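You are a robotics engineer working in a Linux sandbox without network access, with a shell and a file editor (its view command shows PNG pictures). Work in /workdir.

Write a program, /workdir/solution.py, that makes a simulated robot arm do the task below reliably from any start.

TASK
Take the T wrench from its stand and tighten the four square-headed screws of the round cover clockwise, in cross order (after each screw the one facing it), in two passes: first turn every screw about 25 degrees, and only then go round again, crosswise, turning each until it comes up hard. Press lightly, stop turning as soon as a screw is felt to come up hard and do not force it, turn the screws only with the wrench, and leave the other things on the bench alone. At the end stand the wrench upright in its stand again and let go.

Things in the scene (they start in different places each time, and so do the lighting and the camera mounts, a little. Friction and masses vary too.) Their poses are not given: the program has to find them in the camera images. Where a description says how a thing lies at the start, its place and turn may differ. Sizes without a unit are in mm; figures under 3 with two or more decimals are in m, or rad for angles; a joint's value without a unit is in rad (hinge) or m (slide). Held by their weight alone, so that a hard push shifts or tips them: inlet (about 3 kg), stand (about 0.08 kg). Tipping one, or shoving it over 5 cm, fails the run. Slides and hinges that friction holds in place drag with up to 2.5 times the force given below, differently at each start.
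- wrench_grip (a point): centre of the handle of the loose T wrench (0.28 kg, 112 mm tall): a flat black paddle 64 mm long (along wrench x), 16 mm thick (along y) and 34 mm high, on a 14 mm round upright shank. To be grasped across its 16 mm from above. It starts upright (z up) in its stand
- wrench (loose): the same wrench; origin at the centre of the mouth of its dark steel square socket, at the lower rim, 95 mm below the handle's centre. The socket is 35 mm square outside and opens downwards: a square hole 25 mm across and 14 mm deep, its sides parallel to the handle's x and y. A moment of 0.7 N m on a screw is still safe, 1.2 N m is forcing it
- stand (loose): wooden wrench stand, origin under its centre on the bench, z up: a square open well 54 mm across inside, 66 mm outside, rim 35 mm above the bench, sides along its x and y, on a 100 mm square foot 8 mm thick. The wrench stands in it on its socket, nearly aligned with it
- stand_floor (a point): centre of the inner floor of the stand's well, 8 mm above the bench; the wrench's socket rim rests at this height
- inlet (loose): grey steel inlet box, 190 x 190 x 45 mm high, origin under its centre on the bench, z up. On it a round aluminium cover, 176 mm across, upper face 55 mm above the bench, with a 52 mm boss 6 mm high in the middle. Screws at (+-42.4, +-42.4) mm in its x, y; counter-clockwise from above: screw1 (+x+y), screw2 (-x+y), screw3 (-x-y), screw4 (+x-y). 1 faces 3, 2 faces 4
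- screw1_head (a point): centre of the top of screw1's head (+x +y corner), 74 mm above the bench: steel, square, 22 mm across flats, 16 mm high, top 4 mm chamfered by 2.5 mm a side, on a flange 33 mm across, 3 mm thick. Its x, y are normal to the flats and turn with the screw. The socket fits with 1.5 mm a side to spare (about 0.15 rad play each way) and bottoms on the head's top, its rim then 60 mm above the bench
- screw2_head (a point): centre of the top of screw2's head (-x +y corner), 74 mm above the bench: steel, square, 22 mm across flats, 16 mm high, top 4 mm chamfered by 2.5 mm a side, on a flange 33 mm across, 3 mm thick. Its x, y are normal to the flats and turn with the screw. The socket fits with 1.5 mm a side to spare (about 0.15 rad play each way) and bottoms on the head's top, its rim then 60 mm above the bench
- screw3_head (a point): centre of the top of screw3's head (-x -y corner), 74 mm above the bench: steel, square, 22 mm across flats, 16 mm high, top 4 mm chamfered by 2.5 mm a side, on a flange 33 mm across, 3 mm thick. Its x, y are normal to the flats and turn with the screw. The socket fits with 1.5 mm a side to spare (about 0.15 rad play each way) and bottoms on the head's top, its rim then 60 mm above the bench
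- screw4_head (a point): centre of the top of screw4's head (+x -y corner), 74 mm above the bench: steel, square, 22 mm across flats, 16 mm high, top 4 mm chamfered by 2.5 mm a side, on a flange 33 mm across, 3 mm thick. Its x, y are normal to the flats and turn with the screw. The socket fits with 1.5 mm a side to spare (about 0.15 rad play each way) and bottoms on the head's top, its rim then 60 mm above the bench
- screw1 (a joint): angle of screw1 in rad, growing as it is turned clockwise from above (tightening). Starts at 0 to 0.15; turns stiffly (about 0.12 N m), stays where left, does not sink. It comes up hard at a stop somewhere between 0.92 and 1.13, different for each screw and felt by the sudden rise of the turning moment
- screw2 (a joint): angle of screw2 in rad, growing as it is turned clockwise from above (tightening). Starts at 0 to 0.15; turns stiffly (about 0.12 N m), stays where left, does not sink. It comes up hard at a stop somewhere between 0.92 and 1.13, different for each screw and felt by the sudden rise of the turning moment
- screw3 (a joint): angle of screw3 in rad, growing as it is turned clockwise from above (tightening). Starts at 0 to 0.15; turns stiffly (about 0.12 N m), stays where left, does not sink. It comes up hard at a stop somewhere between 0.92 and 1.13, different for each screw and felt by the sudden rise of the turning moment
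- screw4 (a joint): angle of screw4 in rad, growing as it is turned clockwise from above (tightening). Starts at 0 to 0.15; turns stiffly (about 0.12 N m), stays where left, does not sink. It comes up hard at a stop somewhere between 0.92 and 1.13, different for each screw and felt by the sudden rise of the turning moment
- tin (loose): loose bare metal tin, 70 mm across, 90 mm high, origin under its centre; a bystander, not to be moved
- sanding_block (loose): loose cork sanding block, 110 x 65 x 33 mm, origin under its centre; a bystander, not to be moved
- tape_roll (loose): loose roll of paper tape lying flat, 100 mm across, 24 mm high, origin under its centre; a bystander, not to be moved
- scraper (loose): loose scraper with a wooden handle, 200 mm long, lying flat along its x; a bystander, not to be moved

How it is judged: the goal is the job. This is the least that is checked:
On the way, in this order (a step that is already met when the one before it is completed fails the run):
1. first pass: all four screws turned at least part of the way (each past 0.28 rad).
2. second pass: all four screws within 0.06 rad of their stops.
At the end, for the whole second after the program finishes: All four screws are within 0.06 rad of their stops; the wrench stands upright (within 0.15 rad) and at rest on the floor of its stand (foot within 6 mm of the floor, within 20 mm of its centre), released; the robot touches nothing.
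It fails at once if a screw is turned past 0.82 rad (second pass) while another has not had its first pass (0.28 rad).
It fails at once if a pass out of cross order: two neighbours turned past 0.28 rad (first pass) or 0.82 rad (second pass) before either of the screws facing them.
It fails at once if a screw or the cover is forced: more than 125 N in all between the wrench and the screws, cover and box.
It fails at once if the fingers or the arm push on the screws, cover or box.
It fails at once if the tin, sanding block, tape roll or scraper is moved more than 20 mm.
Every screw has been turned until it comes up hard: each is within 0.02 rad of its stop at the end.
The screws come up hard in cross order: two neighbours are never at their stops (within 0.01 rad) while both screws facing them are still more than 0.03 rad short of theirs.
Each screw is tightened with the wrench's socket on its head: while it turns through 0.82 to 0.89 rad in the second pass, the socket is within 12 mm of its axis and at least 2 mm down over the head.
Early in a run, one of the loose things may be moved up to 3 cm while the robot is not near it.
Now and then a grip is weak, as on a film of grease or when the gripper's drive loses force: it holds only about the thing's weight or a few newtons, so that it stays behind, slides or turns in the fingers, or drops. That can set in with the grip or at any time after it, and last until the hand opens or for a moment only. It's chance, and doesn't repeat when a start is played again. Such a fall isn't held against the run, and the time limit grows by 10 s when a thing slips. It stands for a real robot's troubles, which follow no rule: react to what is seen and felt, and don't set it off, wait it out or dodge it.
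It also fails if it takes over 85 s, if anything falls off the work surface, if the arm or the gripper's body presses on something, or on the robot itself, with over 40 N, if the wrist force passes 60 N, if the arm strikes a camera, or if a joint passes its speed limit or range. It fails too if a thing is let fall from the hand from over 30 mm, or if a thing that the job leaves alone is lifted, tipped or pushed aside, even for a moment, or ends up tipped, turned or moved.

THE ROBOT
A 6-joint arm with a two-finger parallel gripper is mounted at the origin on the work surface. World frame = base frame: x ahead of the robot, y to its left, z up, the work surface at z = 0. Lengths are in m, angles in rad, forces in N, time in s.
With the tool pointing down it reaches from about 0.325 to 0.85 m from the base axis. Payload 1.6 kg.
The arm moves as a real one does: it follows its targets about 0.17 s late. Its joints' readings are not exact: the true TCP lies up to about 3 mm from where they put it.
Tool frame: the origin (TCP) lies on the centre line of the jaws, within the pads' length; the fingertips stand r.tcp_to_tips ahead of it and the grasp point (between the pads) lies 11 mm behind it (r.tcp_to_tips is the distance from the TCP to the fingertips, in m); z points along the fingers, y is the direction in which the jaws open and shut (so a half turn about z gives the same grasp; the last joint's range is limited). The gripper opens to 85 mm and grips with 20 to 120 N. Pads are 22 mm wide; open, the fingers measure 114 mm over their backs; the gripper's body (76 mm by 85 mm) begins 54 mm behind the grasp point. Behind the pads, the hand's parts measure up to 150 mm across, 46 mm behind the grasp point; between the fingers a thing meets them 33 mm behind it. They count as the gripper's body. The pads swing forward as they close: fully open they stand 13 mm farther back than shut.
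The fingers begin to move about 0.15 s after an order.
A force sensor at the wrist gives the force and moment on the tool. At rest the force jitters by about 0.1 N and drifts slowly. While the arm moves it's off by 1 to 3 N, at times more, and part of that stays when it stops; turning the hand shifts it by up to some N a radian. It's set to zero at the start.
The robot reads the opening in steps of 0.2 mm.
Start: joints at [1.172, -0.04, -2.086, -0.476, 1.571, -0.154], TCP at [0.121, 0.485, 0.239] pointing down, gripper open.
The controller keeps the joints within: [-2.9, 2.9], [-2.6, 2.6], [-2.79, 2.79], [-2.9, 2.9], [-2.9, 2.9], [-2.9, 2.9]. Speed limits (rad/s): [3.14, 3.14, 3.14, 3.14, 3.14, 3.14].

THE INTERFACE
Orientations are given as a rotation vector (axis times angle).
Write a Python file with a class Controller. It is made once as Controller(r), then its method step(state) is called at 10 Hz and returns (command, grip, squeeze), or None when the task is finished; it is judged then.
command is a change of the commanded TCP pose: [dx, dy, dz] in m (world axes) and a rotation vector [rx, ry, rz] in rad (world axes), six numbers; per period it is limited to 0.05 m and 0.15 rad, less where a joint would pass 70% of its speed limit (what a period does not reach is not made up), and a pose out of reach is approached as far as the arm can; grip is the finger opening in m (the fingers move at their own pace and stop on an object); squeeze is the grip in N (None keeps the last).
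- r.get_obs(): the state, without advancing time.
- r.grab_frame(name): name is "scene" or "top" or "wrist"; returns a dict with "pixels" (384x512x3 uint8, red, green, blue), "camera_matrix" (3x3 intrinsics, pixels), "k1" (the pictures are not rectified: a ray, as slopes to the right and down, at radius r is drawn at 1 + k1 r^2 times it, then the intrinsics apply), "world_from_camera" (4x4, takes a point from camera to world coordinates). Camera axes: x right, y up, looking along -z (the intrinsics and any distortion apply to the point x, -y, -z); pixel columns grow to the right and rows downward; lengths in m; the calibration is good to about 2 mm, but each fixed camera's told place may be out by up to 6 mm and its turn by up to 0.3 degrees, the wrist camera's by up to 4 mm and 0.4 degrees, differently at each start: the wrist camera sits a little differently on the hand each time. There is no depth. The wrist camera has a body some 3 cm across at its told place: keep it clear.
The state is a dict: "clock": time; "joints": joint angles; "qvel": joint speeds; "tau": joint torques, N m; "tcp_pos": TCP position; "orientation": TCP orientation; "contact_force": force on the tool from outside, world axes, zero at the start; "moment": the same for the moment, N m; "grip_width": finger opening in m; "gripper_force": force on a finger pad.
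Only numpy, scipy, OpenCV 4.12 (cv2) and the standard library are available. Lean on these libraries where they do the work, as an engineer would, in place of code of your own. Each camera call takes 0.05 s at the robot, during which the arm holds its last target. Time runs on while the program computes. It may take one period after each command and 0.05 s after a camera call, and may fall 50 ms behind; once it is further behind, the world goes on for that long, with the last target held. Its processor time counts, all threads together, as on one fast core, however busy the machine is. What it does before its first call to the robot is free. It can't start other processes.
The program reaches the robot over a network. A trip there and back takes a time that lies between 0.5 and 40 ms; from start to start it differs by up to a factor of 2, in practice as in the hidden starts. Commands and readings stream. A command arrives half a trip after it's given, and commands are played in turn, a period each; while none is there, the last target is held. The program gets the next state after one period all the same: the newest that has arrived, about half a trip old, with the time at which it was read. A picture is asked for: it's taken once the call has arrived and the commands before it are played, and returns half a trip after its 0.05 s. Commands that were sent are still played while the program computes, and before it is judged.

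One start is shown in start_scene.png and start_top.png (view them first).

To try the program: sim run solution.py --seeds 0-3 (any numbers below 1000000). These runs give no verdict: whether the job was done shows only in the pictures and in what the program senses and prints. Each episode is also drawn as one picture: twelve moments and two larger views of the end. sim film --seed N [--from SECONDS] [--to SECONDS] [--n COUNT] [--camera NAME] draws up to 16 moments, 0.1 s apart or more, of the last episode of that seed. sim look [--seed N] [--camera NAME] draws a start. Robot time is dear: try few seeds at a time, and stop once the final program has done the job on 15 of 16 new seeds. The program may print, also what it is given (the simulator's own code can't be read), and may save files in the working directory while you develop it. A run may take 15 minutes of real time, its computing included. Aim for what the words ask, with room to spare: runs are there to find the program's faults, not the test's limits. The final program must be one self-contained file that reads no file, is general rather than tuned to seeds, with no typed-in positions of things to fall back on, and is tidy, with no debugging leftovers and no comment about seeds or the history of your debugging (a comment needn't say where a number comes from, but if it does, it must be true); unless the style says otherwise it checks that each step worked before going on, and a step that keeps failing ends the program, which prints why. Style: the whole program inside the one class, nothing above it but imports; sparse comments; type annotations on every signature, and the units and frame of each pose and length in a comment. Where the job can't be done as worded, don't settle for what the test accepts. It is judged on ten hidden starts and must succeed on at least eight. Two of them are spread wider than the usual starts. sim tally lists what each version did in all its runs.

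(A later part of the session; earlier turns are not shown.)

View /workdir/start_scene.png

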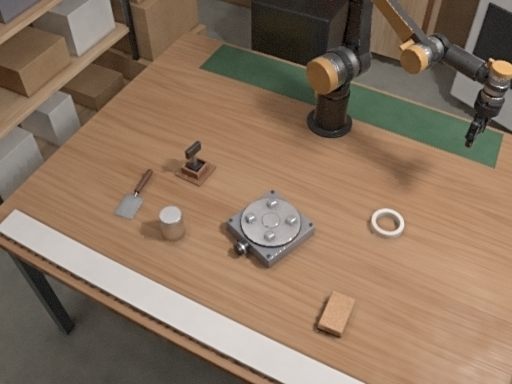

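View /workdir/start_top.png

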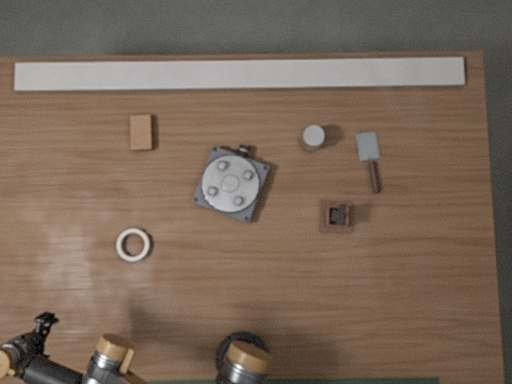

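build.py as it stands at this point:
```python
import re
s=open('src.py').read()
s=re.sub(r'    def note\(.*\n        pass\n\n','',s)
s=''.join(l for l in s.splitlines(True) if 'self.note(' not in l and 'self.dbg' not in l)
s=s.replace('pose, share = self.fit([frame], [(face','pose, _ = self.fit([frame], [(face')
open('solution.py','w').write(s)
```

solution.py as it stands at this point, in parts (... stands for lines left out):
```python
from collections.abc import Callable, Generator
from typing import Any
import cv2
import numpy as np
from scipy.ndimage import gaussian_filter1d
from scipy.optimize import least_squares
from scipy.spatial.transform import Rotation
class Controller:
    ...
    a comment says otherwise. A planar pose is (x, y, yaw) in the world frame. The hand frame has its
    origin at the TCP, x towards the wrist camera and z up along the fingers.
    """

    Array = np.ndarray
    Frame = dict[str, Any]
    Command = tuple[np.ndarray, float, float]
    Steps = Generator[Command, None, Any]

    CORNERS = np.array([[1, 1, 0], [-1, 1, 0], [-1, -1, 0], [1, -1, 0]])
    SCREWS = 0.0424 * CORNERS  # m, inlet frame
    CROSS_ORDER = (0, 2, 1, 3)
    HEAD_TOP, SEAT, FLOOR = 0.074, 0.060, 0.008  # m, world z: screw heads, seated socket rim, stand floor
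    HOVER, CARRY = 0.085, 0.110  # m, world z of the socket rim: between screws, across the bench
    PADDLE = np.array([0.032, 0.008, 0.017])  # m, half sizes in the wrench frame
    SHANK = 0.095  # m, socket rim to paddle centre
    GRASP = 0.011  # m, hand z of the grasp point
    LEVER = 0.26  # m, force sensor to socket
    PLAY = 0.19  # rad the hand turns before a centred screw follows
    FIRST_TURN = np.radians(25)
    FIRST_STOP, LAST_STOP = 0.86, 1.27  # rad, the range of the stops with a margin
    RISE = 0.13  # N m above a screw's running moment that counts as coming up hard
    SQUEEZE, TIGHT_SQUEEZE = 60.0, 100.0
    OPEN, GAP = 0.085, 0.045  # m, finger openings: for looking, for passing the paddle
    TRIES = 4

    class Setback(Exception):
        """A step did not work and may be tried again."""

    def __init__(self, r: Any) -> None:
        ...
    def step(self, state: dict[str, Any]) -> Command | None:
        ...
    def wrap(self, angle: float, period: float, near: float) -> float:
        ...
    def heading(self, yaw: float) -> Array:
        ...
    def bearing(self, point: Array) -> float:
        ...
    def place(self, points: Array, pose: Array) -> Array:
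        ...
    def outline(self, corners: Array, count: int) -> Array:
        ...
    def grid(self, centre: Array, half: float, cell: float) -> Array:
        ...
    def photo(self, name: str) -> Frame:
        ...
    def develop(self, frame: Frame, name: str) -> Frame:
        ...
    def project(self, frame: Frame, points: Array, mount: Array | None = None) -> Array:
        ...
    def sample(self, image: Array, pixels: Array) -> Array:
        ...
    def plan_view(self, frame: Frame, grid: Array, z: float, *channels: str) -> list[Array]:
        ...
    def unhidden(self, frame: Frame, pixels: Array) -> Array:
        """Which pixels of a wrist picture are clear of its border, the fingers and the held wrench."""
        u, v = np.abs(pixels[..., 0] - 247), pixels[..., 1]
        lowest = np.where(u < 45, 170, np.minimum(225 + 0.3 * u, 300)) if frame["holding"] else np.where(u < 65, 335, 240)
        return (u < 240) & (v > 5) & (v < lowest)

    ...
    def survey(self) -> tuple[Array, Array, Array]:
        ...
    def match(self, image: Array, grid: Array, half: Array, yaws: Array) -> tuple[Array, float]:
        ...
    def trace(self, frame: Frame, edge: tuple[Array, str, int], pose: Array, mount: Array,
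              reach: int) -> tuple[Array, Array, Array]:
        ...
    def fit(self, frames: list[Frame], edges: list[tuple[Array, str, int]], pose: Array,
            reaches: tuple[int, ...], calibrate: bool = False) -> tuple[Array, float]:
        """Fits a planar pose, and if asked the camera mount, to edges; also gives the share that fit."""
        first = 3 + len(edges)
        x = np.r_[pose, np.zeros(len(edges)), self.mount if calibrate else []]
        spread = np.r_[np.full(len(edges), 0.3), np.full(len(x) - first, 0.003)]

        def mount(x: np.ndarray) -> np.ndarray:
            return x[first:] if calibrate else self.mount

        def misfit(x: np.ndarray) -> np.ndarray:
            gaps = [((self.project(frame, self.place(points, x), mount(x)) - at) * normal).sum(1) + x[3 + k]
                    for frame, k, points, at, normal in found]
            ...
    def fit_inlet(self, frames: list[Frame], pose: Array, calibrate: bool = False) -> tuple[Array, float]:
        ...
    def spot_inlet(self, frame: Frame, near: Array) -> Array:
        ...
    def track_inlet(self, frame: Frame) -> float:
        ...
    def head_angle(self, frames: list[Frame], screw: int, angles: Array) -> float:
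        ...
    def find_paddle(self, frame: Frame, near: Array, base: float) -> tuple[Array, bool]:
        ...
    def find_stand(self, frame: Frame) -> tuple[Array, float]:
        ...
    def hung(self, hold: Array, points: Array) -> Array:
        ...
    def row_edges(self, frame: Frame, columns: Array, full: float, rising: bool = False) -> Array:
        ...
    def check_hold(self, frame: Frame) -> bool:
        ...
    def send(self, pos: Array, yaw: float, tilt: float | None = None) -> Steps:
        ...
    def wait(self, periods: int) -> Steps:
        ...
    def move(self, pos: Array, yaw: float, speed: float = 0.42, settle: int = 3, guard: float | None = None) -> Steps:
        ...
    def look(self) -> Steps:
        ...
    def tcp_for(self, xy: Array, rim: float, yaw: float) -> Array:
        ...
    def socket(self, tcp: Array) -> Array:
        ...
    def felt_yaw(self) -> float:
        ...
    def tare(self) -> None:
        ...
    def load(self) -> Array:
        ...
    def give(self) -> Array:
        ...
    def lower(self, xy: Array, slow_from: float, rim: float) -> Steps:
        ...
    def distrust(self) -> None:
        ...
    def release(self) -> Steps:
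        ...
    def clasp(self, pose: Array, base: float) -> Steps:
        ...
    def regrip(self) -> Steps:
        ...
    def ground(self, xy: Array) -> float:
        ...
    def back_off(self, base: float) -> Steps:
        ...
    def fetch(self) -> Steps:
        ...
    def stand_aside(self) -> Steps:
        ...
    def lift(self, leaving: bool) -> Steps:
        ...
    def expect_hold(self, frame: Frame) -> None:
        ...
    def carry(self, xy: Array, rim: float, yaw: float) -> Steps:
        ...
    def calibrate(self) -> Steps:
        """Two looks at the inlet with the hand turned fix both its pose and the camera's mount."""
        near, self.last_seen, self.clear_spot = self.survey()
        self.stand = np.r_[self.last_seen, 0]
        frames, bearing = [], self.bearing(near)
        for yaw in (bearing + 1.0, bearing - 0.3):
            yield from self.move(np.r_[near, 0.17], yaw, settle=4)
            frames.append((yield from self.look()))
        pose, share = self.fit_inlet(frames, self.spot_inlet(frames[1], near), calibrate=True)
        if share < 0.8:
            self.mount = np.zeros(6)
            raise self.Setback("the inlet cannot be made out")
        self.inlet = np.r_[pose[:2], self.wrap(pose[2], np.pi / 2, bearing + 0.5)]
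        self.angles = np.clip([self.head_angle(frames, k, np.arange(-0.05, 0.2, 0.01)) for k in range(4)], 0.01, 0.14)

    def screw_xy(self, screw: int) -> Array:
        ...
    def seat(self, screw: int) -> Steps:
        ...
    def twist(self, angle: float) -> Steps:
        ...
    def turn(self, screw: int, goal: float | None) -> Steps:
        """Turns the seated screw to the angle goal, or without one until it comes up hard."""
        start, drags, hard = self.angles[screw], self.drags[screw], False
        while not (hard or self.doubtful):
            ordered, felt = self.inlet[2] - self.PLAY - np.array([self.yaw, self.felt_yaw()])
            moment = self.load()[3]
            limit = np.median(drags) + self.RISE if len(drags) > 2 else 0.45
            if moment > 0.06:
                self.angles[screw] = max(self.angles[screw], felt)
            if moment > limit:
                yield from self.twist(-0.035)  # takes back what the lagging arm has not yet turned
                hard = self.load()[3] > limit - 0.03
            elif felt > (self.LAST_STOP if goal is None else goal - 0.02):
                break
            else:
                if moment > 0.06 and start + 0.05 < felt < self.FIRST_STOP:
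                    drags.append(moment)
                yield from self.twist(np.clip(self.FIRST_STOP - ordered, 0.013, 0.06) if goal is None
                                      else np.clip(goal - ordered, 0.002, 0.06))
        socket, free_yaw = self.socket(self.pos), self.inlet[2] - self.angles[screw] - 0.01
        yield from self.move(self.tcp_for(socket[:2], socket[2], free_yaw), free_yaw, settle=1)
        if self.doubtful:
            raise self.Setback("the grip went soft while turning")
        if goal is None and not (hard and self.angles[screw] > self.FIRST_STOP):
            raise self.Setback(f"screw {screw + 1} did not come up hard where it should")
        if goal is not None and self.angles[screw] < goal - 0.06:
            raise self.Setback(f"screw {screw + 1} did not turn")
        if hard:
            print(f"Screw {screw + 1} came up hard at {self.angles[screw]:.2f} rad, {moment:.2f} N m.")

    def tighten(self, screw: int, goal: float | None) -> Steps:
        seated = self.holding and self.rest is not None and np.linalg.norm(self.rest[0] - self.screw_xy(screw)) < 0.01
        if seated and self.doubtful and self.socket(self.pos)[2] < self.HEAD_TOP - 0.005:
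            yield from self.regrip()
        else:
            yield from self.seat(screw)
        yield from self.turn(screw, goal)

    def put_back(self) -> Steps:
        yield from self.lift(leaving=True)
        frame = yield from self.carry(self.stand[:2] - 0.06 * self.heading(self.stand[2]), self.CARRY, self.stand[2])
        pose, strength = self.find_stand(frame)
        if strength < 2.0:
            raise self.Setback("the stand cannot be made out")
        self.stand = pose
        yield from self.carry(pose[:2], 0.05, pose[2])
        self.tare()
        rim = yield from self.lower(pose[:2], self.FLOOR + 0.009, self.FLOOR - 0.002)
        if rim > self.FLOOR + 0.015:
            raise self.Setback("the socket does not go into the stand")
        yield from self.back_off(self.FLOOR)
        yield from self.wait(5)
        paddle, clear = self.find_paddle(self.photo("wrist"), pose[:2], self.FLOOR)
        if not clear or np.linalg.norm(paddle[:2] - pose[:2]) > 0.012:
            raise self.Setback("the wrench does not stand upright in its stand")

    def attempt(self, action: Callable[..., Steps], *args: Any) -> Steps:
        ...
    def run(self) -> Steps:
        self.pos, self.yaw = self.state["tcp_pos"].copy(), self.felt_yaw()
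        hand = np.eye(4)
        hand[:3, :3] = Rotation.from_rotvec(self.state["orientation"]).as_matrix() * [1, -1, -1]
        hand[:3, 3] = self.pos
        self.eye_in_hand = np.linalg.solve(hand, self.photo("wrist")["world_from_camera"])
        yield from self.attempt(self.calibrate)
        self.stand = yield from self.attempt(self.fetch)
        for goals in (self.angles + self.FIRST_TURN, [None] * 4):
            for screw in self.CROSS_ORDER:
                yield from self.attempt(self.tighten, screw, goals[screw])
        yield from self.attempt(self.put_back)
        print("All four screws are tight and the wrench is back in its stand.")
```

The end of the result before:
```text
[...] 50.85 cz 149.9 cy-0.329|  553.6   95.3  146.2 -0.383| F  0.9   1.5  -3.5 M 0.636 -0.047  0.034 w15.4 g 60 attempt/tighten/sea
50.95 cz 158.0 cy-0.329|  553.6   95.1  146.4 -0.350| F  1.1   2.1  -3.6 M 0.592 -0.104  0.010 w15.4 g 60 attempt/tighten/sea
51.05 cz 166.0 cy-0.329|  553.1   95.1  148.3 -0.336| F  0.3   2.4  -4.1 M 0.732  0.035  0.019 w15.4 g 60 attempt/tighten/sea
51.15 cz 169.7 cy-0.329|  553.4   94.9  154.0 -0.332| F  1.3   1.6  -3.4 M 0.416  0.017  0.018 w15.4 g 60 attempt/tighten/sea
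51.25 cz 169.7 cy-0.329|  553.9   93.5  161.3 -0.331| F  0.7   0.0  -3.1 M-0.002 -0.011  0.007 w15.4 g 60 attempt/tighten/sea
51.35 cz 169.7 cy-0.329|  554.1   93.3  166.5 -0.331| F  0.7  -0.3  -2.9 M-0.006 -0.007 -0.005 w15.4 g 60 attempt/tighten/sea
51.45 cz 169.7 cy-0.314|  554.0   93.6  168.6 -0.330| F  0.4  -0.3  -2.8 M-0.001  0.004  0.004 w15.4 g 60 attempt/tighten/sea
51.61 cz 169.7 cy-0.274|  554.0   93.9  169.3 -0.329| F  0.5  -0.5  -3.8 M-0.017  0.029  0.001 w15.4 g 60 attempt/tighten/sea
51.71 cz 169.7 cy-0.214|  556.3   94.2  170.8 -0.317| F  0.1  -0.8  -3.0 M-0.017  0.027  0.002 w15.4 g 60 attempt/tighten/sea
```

```bash
cd /workdir; cat > t13.py <<'E'
import pickle,glob,itertools,numpy as np
E=[];R=[]
for fn in glob.glob('data/r_*'):
    L,F=pickle.load(open(fn,'rb'))
    if not any('twist' in e[3] for e in L): continue
    T=[];z=[]
    for k,g in itertools.groupby(range(len(L)),lambda i:'twist' in L[i][3]):
        g=list(g)
        if k and len(g)>5:
            i0=g[0]
            while 'lower' in L[i0-1][3]: i0-=1
            T.append(np.array([L[i][0]['moment'][2] for i in g])-L[i0][0]['moment'][2])
    if len(T)!=8: continue
    for a,b in zip(T[:4],T[4:]):
        d=np.median(a[-5:]); j=np.argmax(b>d+.12)
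        E.append((max(b[:j-3].max()-d,a.max()-d),d)); R.append(b[j-3:j+2][:5]-d if len(b)>=j+2 else np.r_[b[j-3:j+1]-d,np.nan])
E=np.array(E); np.set_printoptions(precision=3,suppress=True,linewidth=150)
print(len(E),E[np.argsort(-E[:,0])[:8]].T); print(np.nanmean(R,0),np.nanmin(R,0),np.nanmax(R,0))
E
python3 t13.py
```

```text
56 [[0.042 0.037 0.036 0.034 0.034 0.031 0.031 0.028]
 [0.257 0.216 0.145 0.235 0.111 0.266 0.149 0.221]]
[-0.009 -0.006  0.068  0.166  0.188] [-0.042 -0.039 -0.002  0.12   0.062] [0.027 0.026 0.118 0.227 0.221]
```

```bash
cd /workdir; python3 - <<'E'
s=open('src.py').read()
def rep(a,b):
    global s
    assert s.count(a)==1,a
    s=s.replace(a,b)
rep("    RISE = 0.13  # N m above a screw's running moment that counts as coming up hard\n",
"    RISE = 0.075  # N m above a screw's running moment that counts as coming up hard\n    LEAST_DRAG, MOST_DRAG = 0.06, 0.45  # N m, bounds on the moment of a screw that runs freely\n")
rep("""            limit = np.median(drags) + self.RISE if len(drags) > 2 else 0.45
            if moment > 0.06:""","""            limit = np.median(drags) + self.RISE if drags and felt > self.FIRST_STOP else self.MOST_DRAG
            if moment > self.LEAST_DRAG:""")
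rep("limit - 0.03","limit - 0.025")
rep("if moment > 0.06 and start","if moment > self.LEAST_DRAG and start")
rep("self.angles[screw] > self.FIRST_STOP):","self.angles[screw] > self.FIRST_STOP - 0.02):")
rep("    SQUEEZE, TIGHT_SQUEEZE = 60.0, 100.0\n","    SQUEEZE, TIGHT_SQUEEZE = 60.0, 100.0  # N: normally, and while the grip is in doubt\n")
rep("""        lowest = np.where(u < 45, 170, np.minimum(225 + 0.3 * u, 300)) if frame["holding"] else np.where(u < 65, 335, 240)
""","""        lowest = np.where(u < 45, 170, 225 + 0.3 * u) if frame["holding"] else np.where(u < 65, 335, 240)
""")
rep("""        def mount(x: np.ndarray) -> np.ndarray:""","""        def mount(x: np.ndarray) -> np.ndarray:""")
rep("    Steps = Generator[Command, None, Any]\n","    Steps = Generator[Command, None, Any]  # yields one command a period\n")
open('src.py','w').write(s)
E
python3 build.py; awk 'length>120{print FILENAME": "FNR": "length}' solution.py; sed -n 210,375p solution.py; sim run solution.py --seeds 100-103
```

```text
solution.py: 223: 123
solution.py: 250: 121
solution.py: 318: 125
            return np.concatenate(gaps + [x[3:] / spread])

        for reach in reaches:
            found = [(frame, k, *self.trace(frame, edge, x, mount(x), reach))
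                     for frame in frames for k, edge in enumerate(edges)]
            result = least_squares(misfit, x, loss="soft_l1", f_scale=0.4, x_scale="jac", max_nfev=6)
            x = result.x
        self.mount = mount(x)
        return x[:3], float(np.mean(np.abs(result.fun) < 1.0)) * (len(result.fun) > 30)

    def fit_inlet(self, frames: list[Frame], pose: Array, calibrate: bool = False) -> tuple[Array, float]:
        around = np.arange(96) * 2 * np.pi / 96
        cover = np.c_[0.088 * self.heading(around).T, np.full(96, 0.055)]
        edges = [(self.outline(0.095 * self.CORNERS + [0, 0, 0.045], 24), "tint", 1), (self.outline(cover, 1), "grey", -1)]
        return self.fit(frames, edges, pose, (10, 5, 3) if calibrate else (5, 3), calibrate)

    def spot_inlet(self, frame: Frame, near: Array) -> Array:
        """Rough planar pose of the grey box within 5 cm of x, y (m)."""
        grid = self.grid(near, 0.195, 0.003)
        pixels = self.project(frame, np.dstack([grid, np.full(grid.shape[:2], 0.045)]))
        greyness = (0.15 - np.clip(self.sample(frame["tint"], pixels), 0, 0.3)) * self.unhidden(frame, pixels)
        return self.match(greyness, grid, np.full(2, 0.095), np.arange(0, np.pi / 2, 0.05))[0]

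    def track_inlet(self, frame: Frame) -> float:
        """Updates the inlet's pose from one wrist picture; gives how far it has shifted (m)."""
        pose, share = self.fit_inlet([frame], self.inlet)
        if share < 0.75:
            pose = self.spot_inlet(frame, self.inlet)
            for _ in range(2):
                pose, share = self.fit_inlet([frame], pose)
        if share < 0.6:
            raise self.Setback("the inlet cannot be made out")
        shift = np.linalg.norm(pose[:2] - self.inlet[:2])
        self.inlet = np.r_[pose[:2], self.wrap(pose[2], np.pi / 2, self.inlet[2])]
        return shift

    def head_angle(self, frames: list[Frame], screw: int, angles: Array) -> float:
        """The candidate angle at which the chamfer's edges on a screw's head are sharpest."""
        lines = np.array([[self.outline((half + 0.0004 * k) * self.CORNERS + [0, 0, z], 9)[:, 0] for k in range(-3, 4)]
                          for half, z in ((0.0085, self.HEAD_TOP), (0.011, self.HEAD_TOP - 0.004))])
        points = self.place(np.array([self.place(lines, np.r_[self.SCREWS[screw, :2], -a]) for a in angles]), self.inlet)
        score = np.zeros(len(angles))
        for frame in frames:
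            grey = self.sample(frame["grey"], self.project(frame, points.reshape(-1, 36, 3)))
            sharpness = (np.diff(grey.reshape(len(angles), 2, 7, 4, 9).mean(-1), axis=2) ** 2).sum((1, 2, 3))
            score += sharpness / sharpness.mean()
        return float(angles[score.argmax()])

    def find_paddle(self, frame: Frame, near: Array, base: float) -> tuple[Array, bool]:
        """Planar pose of the wrench standing at height base (m) near x, y, and whether it shows clearly."""
        top = base + self.SHANK + self.PADDLE[2]
        grid = self.grid(near, 0.105, 0.002)
        pixels = self.project(frame, np.dstack([grid, np.full(grid.shape[:2], top)]))
        # Against wood the paddle's lack of colour tells it apart; against the cover only its darkness does.
        level = np.median(self.sample(frame["grey"], pixels)) * (1.5 if base <= self.FLOOR else 1.0)
        frame["black"] = np.clip(2.1 - 8 * frame["tint"], 0, 1) * np.clip(4 - 4 * frame["grey"] / level, 0, 1)
        view = self.sample(frame["black"], pixels) * self.unhidden(frame, pixels)
        pose, contrast = self.match(view, grid, self.PADDLE[:2], np.arange(0, np.pi, 0.08))
        # Nearer the camera the long sides are seen against the dark socket, so those parts are left out.
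        face = self.outline(self.CORNERS * self.PADDLE + [0, 0, top - 0.001], 30)
        towards = np.sign((frame["world_from_camera"][:2, 3] - pose[:2]) @ self.heading(pose[2]))
        x, y = face[:, 0, 0], face[:, 0, 1]
        face = face[(np.abs(y) < 0.003) | ((np.abs(x) < 0.029) & (x * towards < 0.008))]
        pose, _ = self.fit([frame], [(face, "black", -1)], pose, (5, 3))
        return pose, contrast > 0.4

    def find_stand(self, frame: Frame) -> tuple[Array, float]:
        """Planar pose of the empty stand, within 4 cm of where it was, and the strength of its edges."""
        best, pose, middle, reach = -np.inf, self.stand, 95, 42  # plan view cells of 1 mm
        grid = self.grid(self.stand, 0.001 * middle, 0.001)
        views = [np.log(self.plan_view(frame, grid, z, "grey")[0] + 10) for z in (0.035, self.FLOOR)]
        for yaw in self.stand[2] + np.arange(-0.4, 0.41, 0.04):
            warp = cv2.getRotationMatrix2D((middle, middle), np.degrees(yaw), 1)
            rim, foot = (cv2.warpAffine(view, warp, view.shape, borderMode=cv2.BORDER_REPLICATE) for view in views)
            score = np.zeros((2 * reach + 1, 2 * reach + 1))
            for view, half, dark_inside in ((rim, 27, True), (rim, 33, False), (foot, 50, False)):
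                for flip in (np.asarray, np.transpose):
                    slope = cv2.blur(np.gradient(flip(view), axis=0), (2 * half - 5, 1))
                    for side in (-1, 1):
                        row = middle + side * half
                        edge = side * slope[row - reach:row + reach + 1, middle - reach:middle + reach + 1]
                        score += flip(np.sqrt(np.maximum(edge, 0) if dark_inside else np.abs(edge)))
            _, peak, _, cell = cv2.minMaxLoc(score)
            if peak > best:
                shift = 0.001 * (np.r_[cell, reach] - reach)
                best, pose = peak, np.r_[self.place(shift, np.r_[self.stand[:2], yaw])[:2], yaw]
        return pose, best

    def hung(self, hold: Array, points: Array) -> Array:
        """Hand-frame positions (m) of wrench points given as x, z from the paddle's centre."""
        x, z, pitch = (hold[..., k, None] for k in range(3))
        forward = x + points[:, 0] * np.cos(pitch) - points[:, 1] * np.sin(pitch)
        up = self.GRASP + z + points[:, 0] * np.sin(pitch) + points[:, 1] * np.cos(pitch)
        return np.stack([forward, np.zeros_like(up), up], -1)

    def row_edges(self, frame: Frame, columns: Array, full: float, rising: bool = False) -> Array:
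        """For each picture row, the strength (0 to 1) of a level edge in narrow strips about the columns."""
        slope = np.gradient(np.log([frame["rgb"][:, c - 4:c + 5].mean(1) + 10 for c in columns]), axis=1)
        return np.tanh(np.linalg.norm(np.maximum(slope, 0) if rising else slope, axis=2) / full).mean(0)

    def check_hold(self, frame: Frame) -> bool:
        """Updates the hold from the picture rows of the wrench's cross edges; true if it has slipped."""
        view = dict(frame, world_from_camera=self.eye_in_hand)
        # Wrench x, z (m): socket rim, socket top, the paddle's lower and upper near edge, its far edge.
        edges = np.array([[0.0175, -0.095], [0.0175, -0.069], [0.0312, -0.016], [0.0314, 0.0164], [-0.0314, 0.0164]])
        columns = self.project(view, self.hung(np.zeros(3), edges))[:, :1].round().astype(int)
        behind = self.row_edges(frame, columns[0] + [-36, 36], 0.2)
        profiles = [np.maximum(self.row_edges(frame, columns[k] + [-17, 0, 17], 0.2) - 0.6 * behind, 0) for k in (0, 1)]
        profiles += [self.row_edges(frame, columns[2], 0.2), gaussian_filter1d(self.row_edges(frame, columns[3], 0.12), 1.5),
                     self.row_edges(frame, columns[4], 0.4, rising=True)]
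        profiles[4][345:] = 0.55  # hidden by the hand
        slide, swing = (a.ravel() for a in np.meshgrid(0.001 * np.arange(-32, 33), 0.004 * np.arange(-100, 101)))
        holds = self.hold + np.c_[np.zeros_like(slide), slide, swing]
        slipped = (np.abs(slide) > 0.0045) | (np.abs(swing) > 0.038)
        rows = self.project(view, self.hung(holds, edges))[..., 1]
        score = sum(np.interp(rows[:, k], np.arange(len(p)), p) for k, p in enumerate(profiles))
        score -= 8 * np.abs(slide) + 1.5 * np.abs(swing) + 0.45 * slipped + 9 * (np.abs(holds[:, 1] + 0.008) > 0.026)
        # Wood showing where the paddle's far half should be means that it hangs low.
        u, v = self.project(view, self.hung(np.zeros(3), np.array([[-0.017, 0.016]]))[0]).round().astype(int)
        if frame["tint"][v - 2:v + 3, u - 4:u + 5].mean() > 0.22:
            score -= 9 * (rows[:, 4] > v + 3)
        best = score.argmax()
        self.hold = holds[best] if slipped[best] else self.hold + [0, 0, 0.3 * swing[best]]
        self.doubtful |= slipped[best]
        self.awry |= self.hold[1] < -0.018 or abs(self.hold[2]) > 0.15
        return slipped[best]

    # Moving

    def send(self, pos: Array, yaw: float, tilt: float | None = None) -> Steps:
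        """One period towards a TCP pose, watching the grip."""
        tilt = self.tilt if tilt is None else tilt
        turn = Rotation.from_euler("yz", [tilt, yaw]) * Rotation.from_euler("yz", [self.tilt, self.yaw]).inv()
        command = np.r_[pos - self.pos, turn.as_rotvec()]
        self.pos, self.yaw, self.tilt = np.array(pos), yaw, tilt
        yield command, self.grip, self.TIGHT_SQUEEZE if self.doubtful else self.SQUEEZE
        if self.holding:
            width = self.state["grip_width"]
            if width < 0.011:
                self.holding = False
                raise self.Setback("the wrench left the fingers")
            self.last_seen = self.socket(self.state["tcp_pos"])[:2]
            self.doubtful |= width > 0.018 or self.state["gripper_force"] < 0.5 * self.SQUEEZE

    def wait(self, periods: int) -> Steps:
        for _ in range(periods):
            yield from self.send(self.pos, self.yaw)

    def move(self, pos: Array, yaw: float, speed: float = 0.42, settle: int = 3, guard: float | None = None) -> Steps:
        """Eased TCP move, round the base, that keeps a held wrench upright; peak speed in m/s, settle in periods.

        With a guard it stops at a side load, or at that upward force (N).
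        """
        start = np.r_[np.hypot(*self.pos[:2]), self.bearing(self.pos), self.pos[2], self.yaw, self.tilt]
        change = np.r_[np.hypot(*pos[:2]), self.bearing(pos), pos[2], yaw, self.hold[2] if self.holding else 0] - start
        distance = np.linalg.norm(pos - self.pos)
        seconds = max(1.5 * distance / speed, 2 * np.sqrt(distance), 1.1 * np.linalg.norm(change[3:]),
                      0.9 * abs(change[3] - change[1]), 0.1)
        periods = int(np.ceil(10 * seconds))
        for t in np.minimum(np.arange(1, periods + settle + 1) / periods, 1):
            radius, bearing, z, next_yaw, tilt = start + change * t * t * (3 - 2 * t)
            yield from self.send(np.r_[radius * self.heading(bearing), z], next_yaw, tilt)
            if guard is not None and (np.linalg.norm(self.load()[:2]) > 3.5 or self.load()[2] > guard):
                self.distrust()
                yield from self.move(self.state["tcp_pos"], self.felt_yaw(), settle=1)
                raise self.Setback("the wrench touched something on the way")
seed 100: ran (64.83 s)
  peaks (forces smoothed over 0.04 s; joint_speed as a share of its limit): {'wrist_N': 6.26, 'joint_speed': 0.5}
  printed:
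    Screw 1 came up hard at 0.97 rad, 0.38 N m.
    Screw 3 came up hard at 1.02 rad, 0.36 N m.
    Screw 2 came up hard at 1.06 rad, 0.27 N m.
    Screw 4 came up hard at 1.13 rad, 0.41 N m.
    All four screws are tight and the wrench is back in its stand.
seed 101: ran (63.13 s)
  peaks (forces smoothed over 0.04 s; joint_speed as a share of its limit): {'wrist_N': 8.8, 'joint_speed': 0.52}
  printed:
    Screw 1 came up hard at 0.98 rad, 0.43 N m.
    Screw 3 came up hard at 1.03 rad, 0.44 N m.
    Screw 2 came up hard at 1.06 rad, 0.26 N m.
    Screw 4 came up hard at 1.14 rad, 0.44 N m.
    All four screws are tight and the wrench is back in its stand.
seed 102: ran (64.86 s)
  peaks (forces smoothed over 0.04 s; joint_speed as a share of its limit): {'wrist_N': 10.81, 'joint_speed': 0.52}
  printed:
    Screw 1 came up hard at 0.98 rad, 0.38 N m.
    Screw 3 came up hard at 1.03 rad, 0.40 N m.
    Screw 2 came up hard at 1.09 rad, 0.38 N m.
    Screw 4 came up hard at 1.14 rad, 0.47 N m.
    All four screws are tight and the wrench is back in its stand.
seed 103: ran (65.24 s)
  peaks (forces smoothed over 0.04 s; joint_speed as a share of its limit): {'wrist_N': 6.59, 'joint_speed': 0.45}
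  printed:
    Screw 1 came up hard at 0.96 rad, 0.23 N m.
    Screw 3 came up hard at 1.01 rad, 0.26 N m.
    Screw 2 came up hard at 1.09 rad, 0.43 N m.
    Screw 4 came up hard at 1.11 rad, 0.27 N m.
    All four screws are tight and the wrench is back in its stand.
seed 100 drawn, picture: /workdir/pics/film_39_100.png
seed 101 drawn, picture: /workdir/pics/film_39_101.png
seed 102 drawn, picture: /workdir/pics/film_39_102.png
seed 103 drawn, picture: /workdir/pics/film_39_103.png
4 run
```

```bash
cd /workdir; python3 - <<'E'
s=open('src.py').read()
def rep(a,b):
    global s
    assert s.count(a)==1,a
    s=s.replace(a,b)
rep("""        edges = [(self.outline(0.095 * self.CORNERS + [0, 0, 0.045], 24), "tint", 1), (self.outline(cover, 1), "grey", -1)]
""","""        box = 0.095 * self.CORNERS + [0, 0, 0.045]
        edges = [(self.outline(box, 24), "tint", 1), (self.outline(cover, 1), "grey", -1)]
""")
rep("""        around = np.arange(96)""","""        \"\"\"Fits the inlet's planar pose to the top edges of its box and its cover (m, inlet frame).\"\"\"
        around = np.arange(96)""")
rep("""        points = self.place(np.array([self.place(lines, np.r_[self.SCREWS[screw, :2], -a]) for a in angles]), self.inlet)
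""","""        turned = np.array([self.place(lines, np.r_[self.SCREWS[screw, :2], -angle]) for angle in angles])
        points = self.place(turned, self.inlet)
""")
rep("""0.2), gaussian_filter1d(""","""0.2),
                     gaussian_filter1d(""")
rep("0.0424 * CORNERS  # m, inlet frame","0.0424 * CORNERS  # m, inlet frame; the pattern is symmetric, so any corner may count as the first")
rep("""        near, self.last_seen, self.clear_spot = self.survey()
        self.stand = np.r_[self.last_seen, 0]
        frames, bearing = [], self.bearing(near)
""","""        frames, near, bearing = [], self.inlet[:2], self.bearing(self.inlet)
""")
rep("""        pose, share = self.fit_inlet(frames, self.spot_inlet(frames[1], near), calibrate=True)
""","""        self.inlet = self.spot_inlet(frames[1], near)
        pose, share = self.fit_inlet(frames, self.inlet, calibrate=True)
""")
rep("""        yield from self.attempt(self.calibrate)
""","""        self.inlet[:2], self.last_seen, self.clear_spot = self.survey()
        self.stand[:2] = self.last_seen
        yield from self.attempt(self.calibrate)
""")
rep("""    def put_back(self) -> Steps:
""","""    def put_back(self) -> Steps:
        \"\"\"Finds the stand again from just short of it, stands the wrench in it and checks that it stays.\"\"\"
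""")
open('src.py','w').write(s)
E
python3 build.py; awk 'length>120{print FILENAME": "FNR": "length}' solution.py; grep -n "note\|dbg" solution.py
for b in 200-203 204-207; do sim run solution.py --seeds $b; done > fin1.txt; cat > fb.py <<'E'
import sys,re
for l in sys.stdin:
    m=re.search(r'Screw (\d) came up hard at (\S+) rad, (\S+)',l)
    if m: print('   %s:%s/%s'%m.groups(),end='')
    elif 'printed' not in l: print(l.replace("peaks (forces smoothed over 0.04 s; joint_speed as a share of its limit):",""),end='')
E
python3 fb.py < fin1.txt
```

```text
seed 200: ran (64.97 s)
   {'wrist_N': 10.06, 'joint_speed': 0.41}
   1:1.09/0.36   3:1.12/0.36   2:1.02/0.30   4:0.97/0.41    All four screws are tight and the wrench is back in its stand.
seed 201: ran (63.25 s)
   {'wrist_N': 7.44, 'joint_speed': 0.51}
   1:0.98/0.43   3:1.01/0.26   2:1.06/0.32   4:1.12/0.34    All four screws are tight and the wrench is back in its stand.
seed 202: ran (63.94 s)
   {'wrist_N': 7.2, 'joint_speed': 0.52}
   1:0.96/0.21   3:1.02/0.33   2:1.07/0.32   4:1.11/0.32    All four screws are tight and the wrench is back in its stand.
seed 203: ran (64.53 s)
   {'wrist_N': 9.1, 'joint_speed': 0.43}
   1:0.97/0.42   3:1.03/0.43   2:1.07/0.41   4:1.11/0.33    All four screws are tight and the wrench is back in its stand.
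seed 200 drawn, picture: /workdir/pics/film_43_200.png
seed 201 drawn, picture: /workdir/pics/film_43_201.png
seed 202 drawn, picture: /workdir/pics/film_43_202.png
seed 203 drawn, picture: /workdir/pics/film_43_203.png
4 run
seed 204: ran (63.65 s)
   {'wrist_N': 7.99, 'joint_speed': 0.41}
   1:1.06/0.35   3:1.10/0.25   2:1.01/0.33   4:0.97/0.45    All four screws are tight and the wrench is back in its stand.
seed 205: ran (63.35 s)
   {'wrist_N': 6.94, 'joint_speed': 0.5}
   1:0.97/0.37   3:1.02/0.36   2:1.07/0.38   4:1.12/0.33    All four screws are tight and the wrench is back in its stand.
seed 206: ran (65.13 s)
   {'wrist_N': 7.65, 'joint_speed': 0.41}
   1:1.07/0.32   3:1.12/0.31   2:1.03/0.40   4:0.96/0.27    All four screws are tight and the wrench is back in its stand.
seed 207: ran (64.16 s)
   {'wrist_N': 6.63, 'joint_speed': 0.5}
   1:0.98/0.46   3:1.03/0.45   2:1.08/0.41   4:1.11/0.25    All four screws are tight and the wrench is back in its stand.
seed 204 drawn, picture: /workdir/pics/film_47_204.png
seed 205 drawn, picture: /workdir/pics/film_47_205.png
seed 206 drawn, picture: /workdir/pics/film_47_206.png
seed 207 drawn, picture: /workdir/pics/film_47_207.png
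4 run
```

View /workdir/pics/film_47_206.png

```bash
cd /workdir; for b in 208-211 212-215; do sim run solution.py --seeds $b; done > fin2.txt; python3 fb.py < fin2.txt
```

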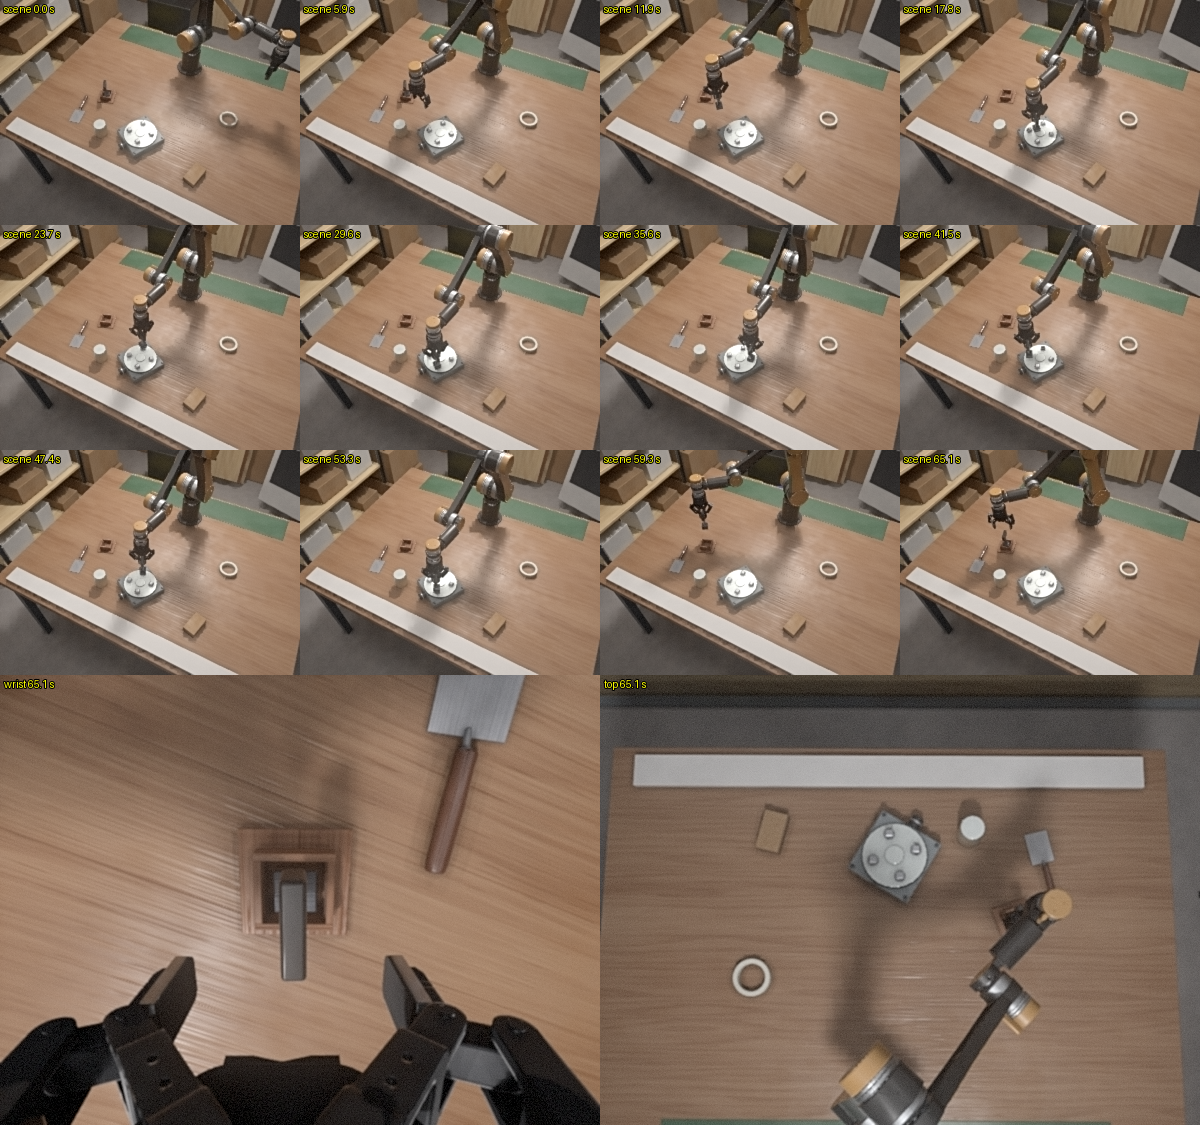

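```text
seed 208: ran (65.02 s, 0.05 s of it while the program computed)
   {'wrist_N': 5.95, 'joint_speed': 0.5}
   1:0.97/0.31   3:1.02/0.32   2:1.06/0.26   4:1.12/0.36    All four screws are tight and the wrench is back in its stand.
seed 209: ran (64.59 s)
   {'wrist_N': 10.32, 'joint_speed': 0.53}
   1:0.97/0.39   3:1.03/0.45   2:1.08/0.41   4:1.11/0.24    All four screws are tight and the wrench is back in its stand.
seed 210: ran (70.73 s)
   {'wrist_N': 9.84, 'joint_speed': 0.41}
    10.1 s: the wrench left the fingers; trying again
   1:1.07/0.35   3:1.11/0.27   2:1.03/0.42   4:0.97/0.36    All four screws are tight and the wrench is back in its stand.
seed 211: ran (63.43 s, 0.06 s of it while the program computed)
   {'wrist_N': 7.15, 'joint_speed': 0.51}
   1:0.96/0.35   3:1.01/0.33   2:1.06/0.36   4:1.11/0.41    All four screws are tight and the wrench is back in its stand.
seed 208 drawn, picture: /workdir/pics/film_51_208.png
seed 209 drawn, picture: /workdir/pics/film_51_209.png
seed 210 drawn, picture: /workdir/pics/film_51_210.png
seed 211 drawn, picture: /workdir/pics/film_51_211.png
4 run
seed 212: ran (64.73 s)
   {'wrist_N': 8.95, 'joint_speed': 0.5}
   1:0.98/0.40   3:1.02/0.30   2:1.07/0.35   4:1.13/0.39    All four screws are tight and the wrench is back in its stand.
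seed 213: ran (68.28 s, 0.05 s of it while the program computed)
   {'wrist_N': 8.92, 'joint_speed': 0.41}
    9.6 s: the wrench left the fingers; trying again
   1:1.06/0.25   3:1.11/0.28   2:1.02/0.32   4:0.97/0.33    All four screws are tight and the wrench is back in its stand.
seed 214: ran (63.02 s)
   {'wrist_N': 9.65, 'joint_speed': 0.41}
   1:0.96/0.33   3:1.00/0.23   2:1.06/0.32   4:1.11/0.36    All four screws are tight and the wrench is back in its stand.
seed 215: ran (64.13 s)
   {'wrist_N': 6.0, 'joint_speed': 0.44}
   1:0.97/0.35   3:1.02/0.33   2:1.06/0.31   4:1.11/0.29    All four screws are tight and the wrench is back in its stand.
seed 212 drawn, picture: /workdir/pics/film_55_212.png
seed 213 drawn, picture: /workdir/pics/film_55_213.png
seed 214 drawn, picture: /workdir/pics/film_55_214.png
seed 215 drawn, picture: /workdir/pics/film_55_215.png
4 run
```

```bash
cd /workdir; sim film --seed 210 --from 8.8 --to 16 --n 12 --camera wrist; python3 -c "
import cv2,numpy as np,glob
ims=[]
for s in range(200,216):
    f=sorted(glob.glob(f'pics/film_??_{s}.png'))[0]; im=cv2.imread(f)
    ims.append(np.hstack([im[0:225,0:300][60:210,40:270],im[450:675,900:1200][60:210,40:270],cv2.resize(im[790:1010,210:390],(123,150))]))
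cv2.imwrite('m.png',np.vstack([np.hstack(ims[i:i+2]) for i in range(0,16,2)]))"; sim tally | tail -8; ls -t pics | head -2; cp pics/$(ls -t pics | head -1) m1.png
```

View /workdir/m.png

View /workdir/m1.png

```text
picture: /workdir/pics/part_0_210.png
version 8, dev.py: 2 runs, on seeds 11-12; peak wrist force 9 N, highest fall 17 mm, largest shift of a thing to be left alone 0 mm
version 9, dev.py: 2 runs, on seeds 11-12; peak wrist force 10 N, highest fall 16 mm, largest shift of a thing to be left alone 0 mm
version 10, dev.py: 1 runs, on seeds 13; peak wrist force 20 N, highest fall 0 mm, largest shift of a thing to be left alone 0 mm
version 11, dev.py: 2 runs, on seeds 14-15; peak wrist force 11 N, highest fall 8 mm, largest shift of a thing to be left alone 0 mm
version 12, dev.py: 1 runs, on seeds 16; peak wrist force 7 N, highest fall 0 mm, largest shift of a thing to be left alone 0 mm
version 13, dev.py: 3 runs, on seeds 17-19; peak wrist force 10 N, highest fall 0 mm, largest shift of a thing to be left alone 0 mm
version 14, solution.py: 4 runs, on seeds 100-103; peak wrist force 11 N, highest fall 0 mm, largest shift of a thing to be left alone 0 mm
version 15, solution.py as it stands: 16 runs, on seeds 200-215; peak wrist force 10 N, highest fall 0 mm, largest shift of a thing to be left alone 0 mm
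part_0_210.png
film_55_215.png
```

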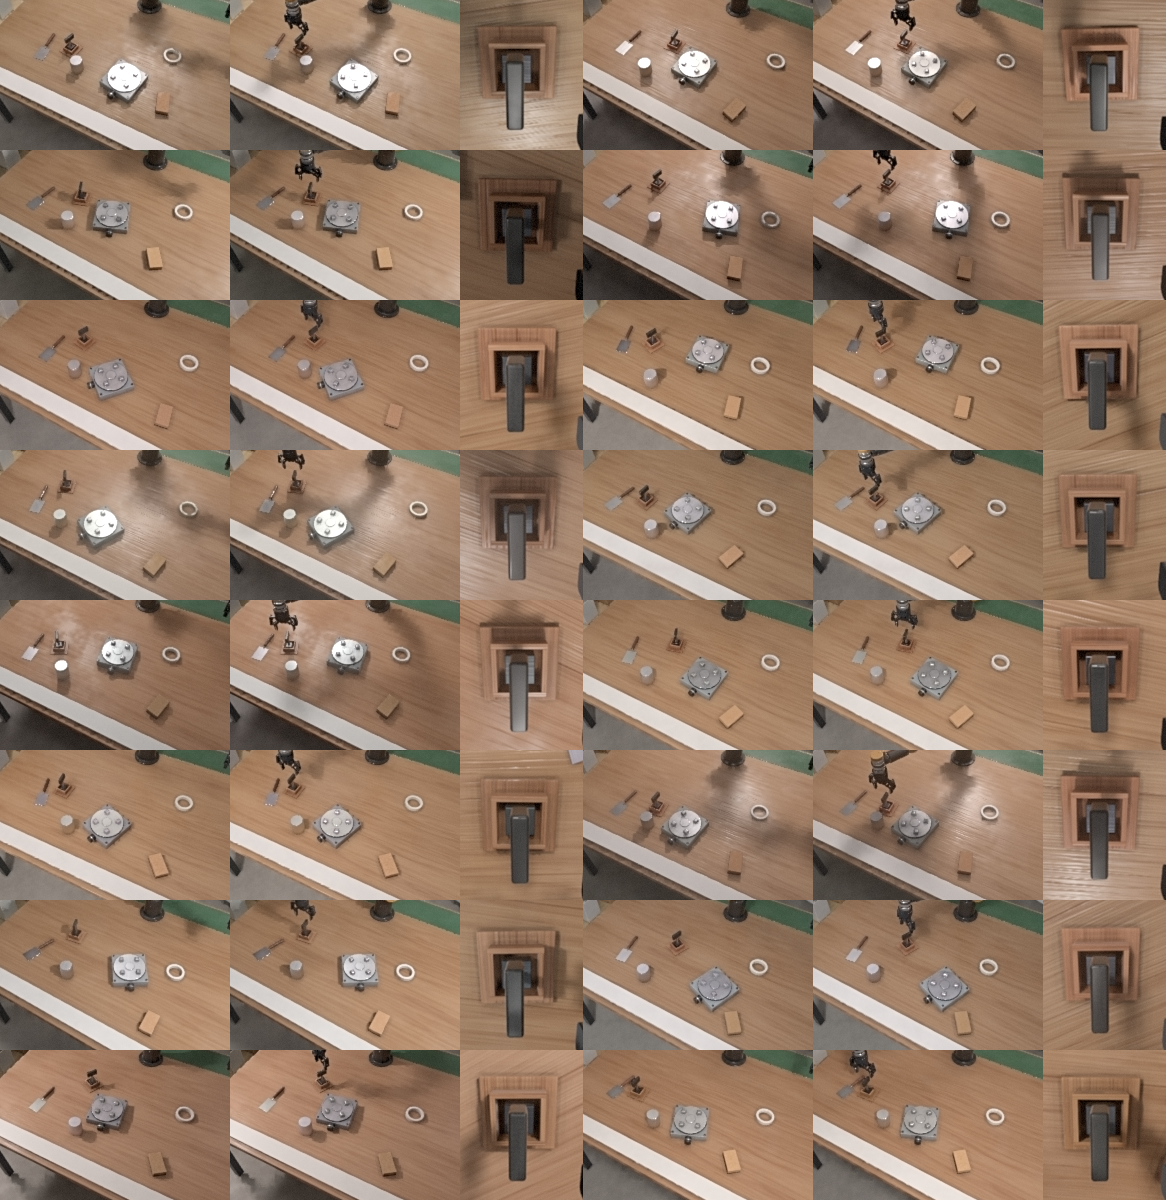

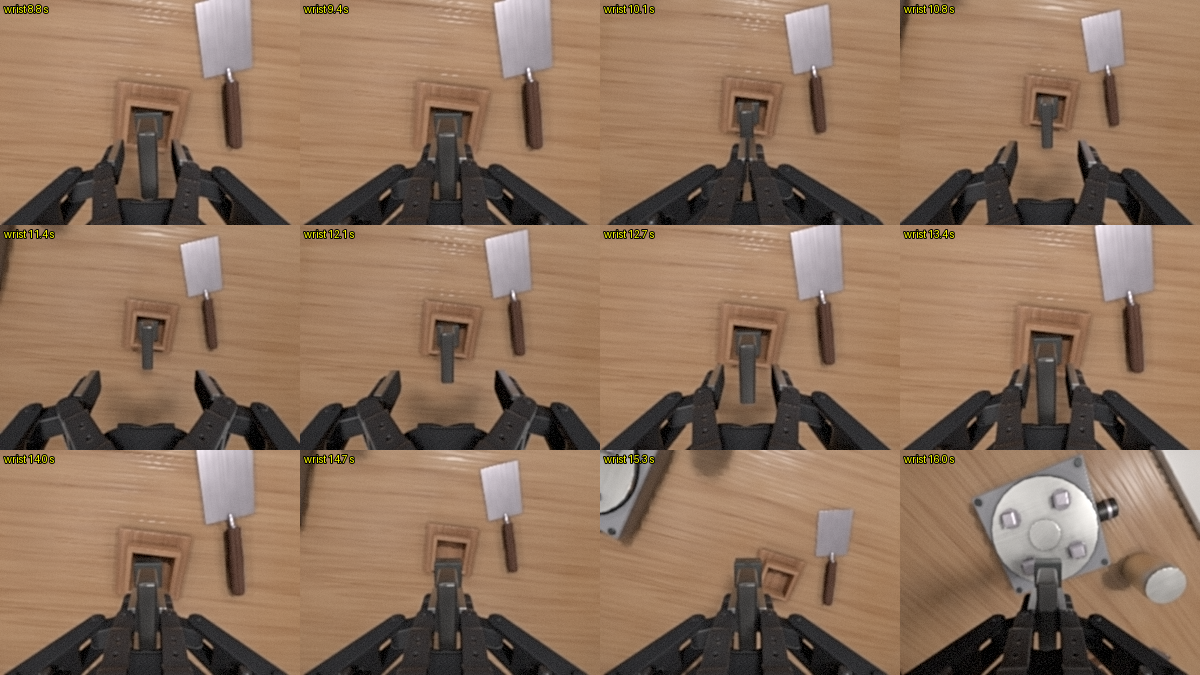

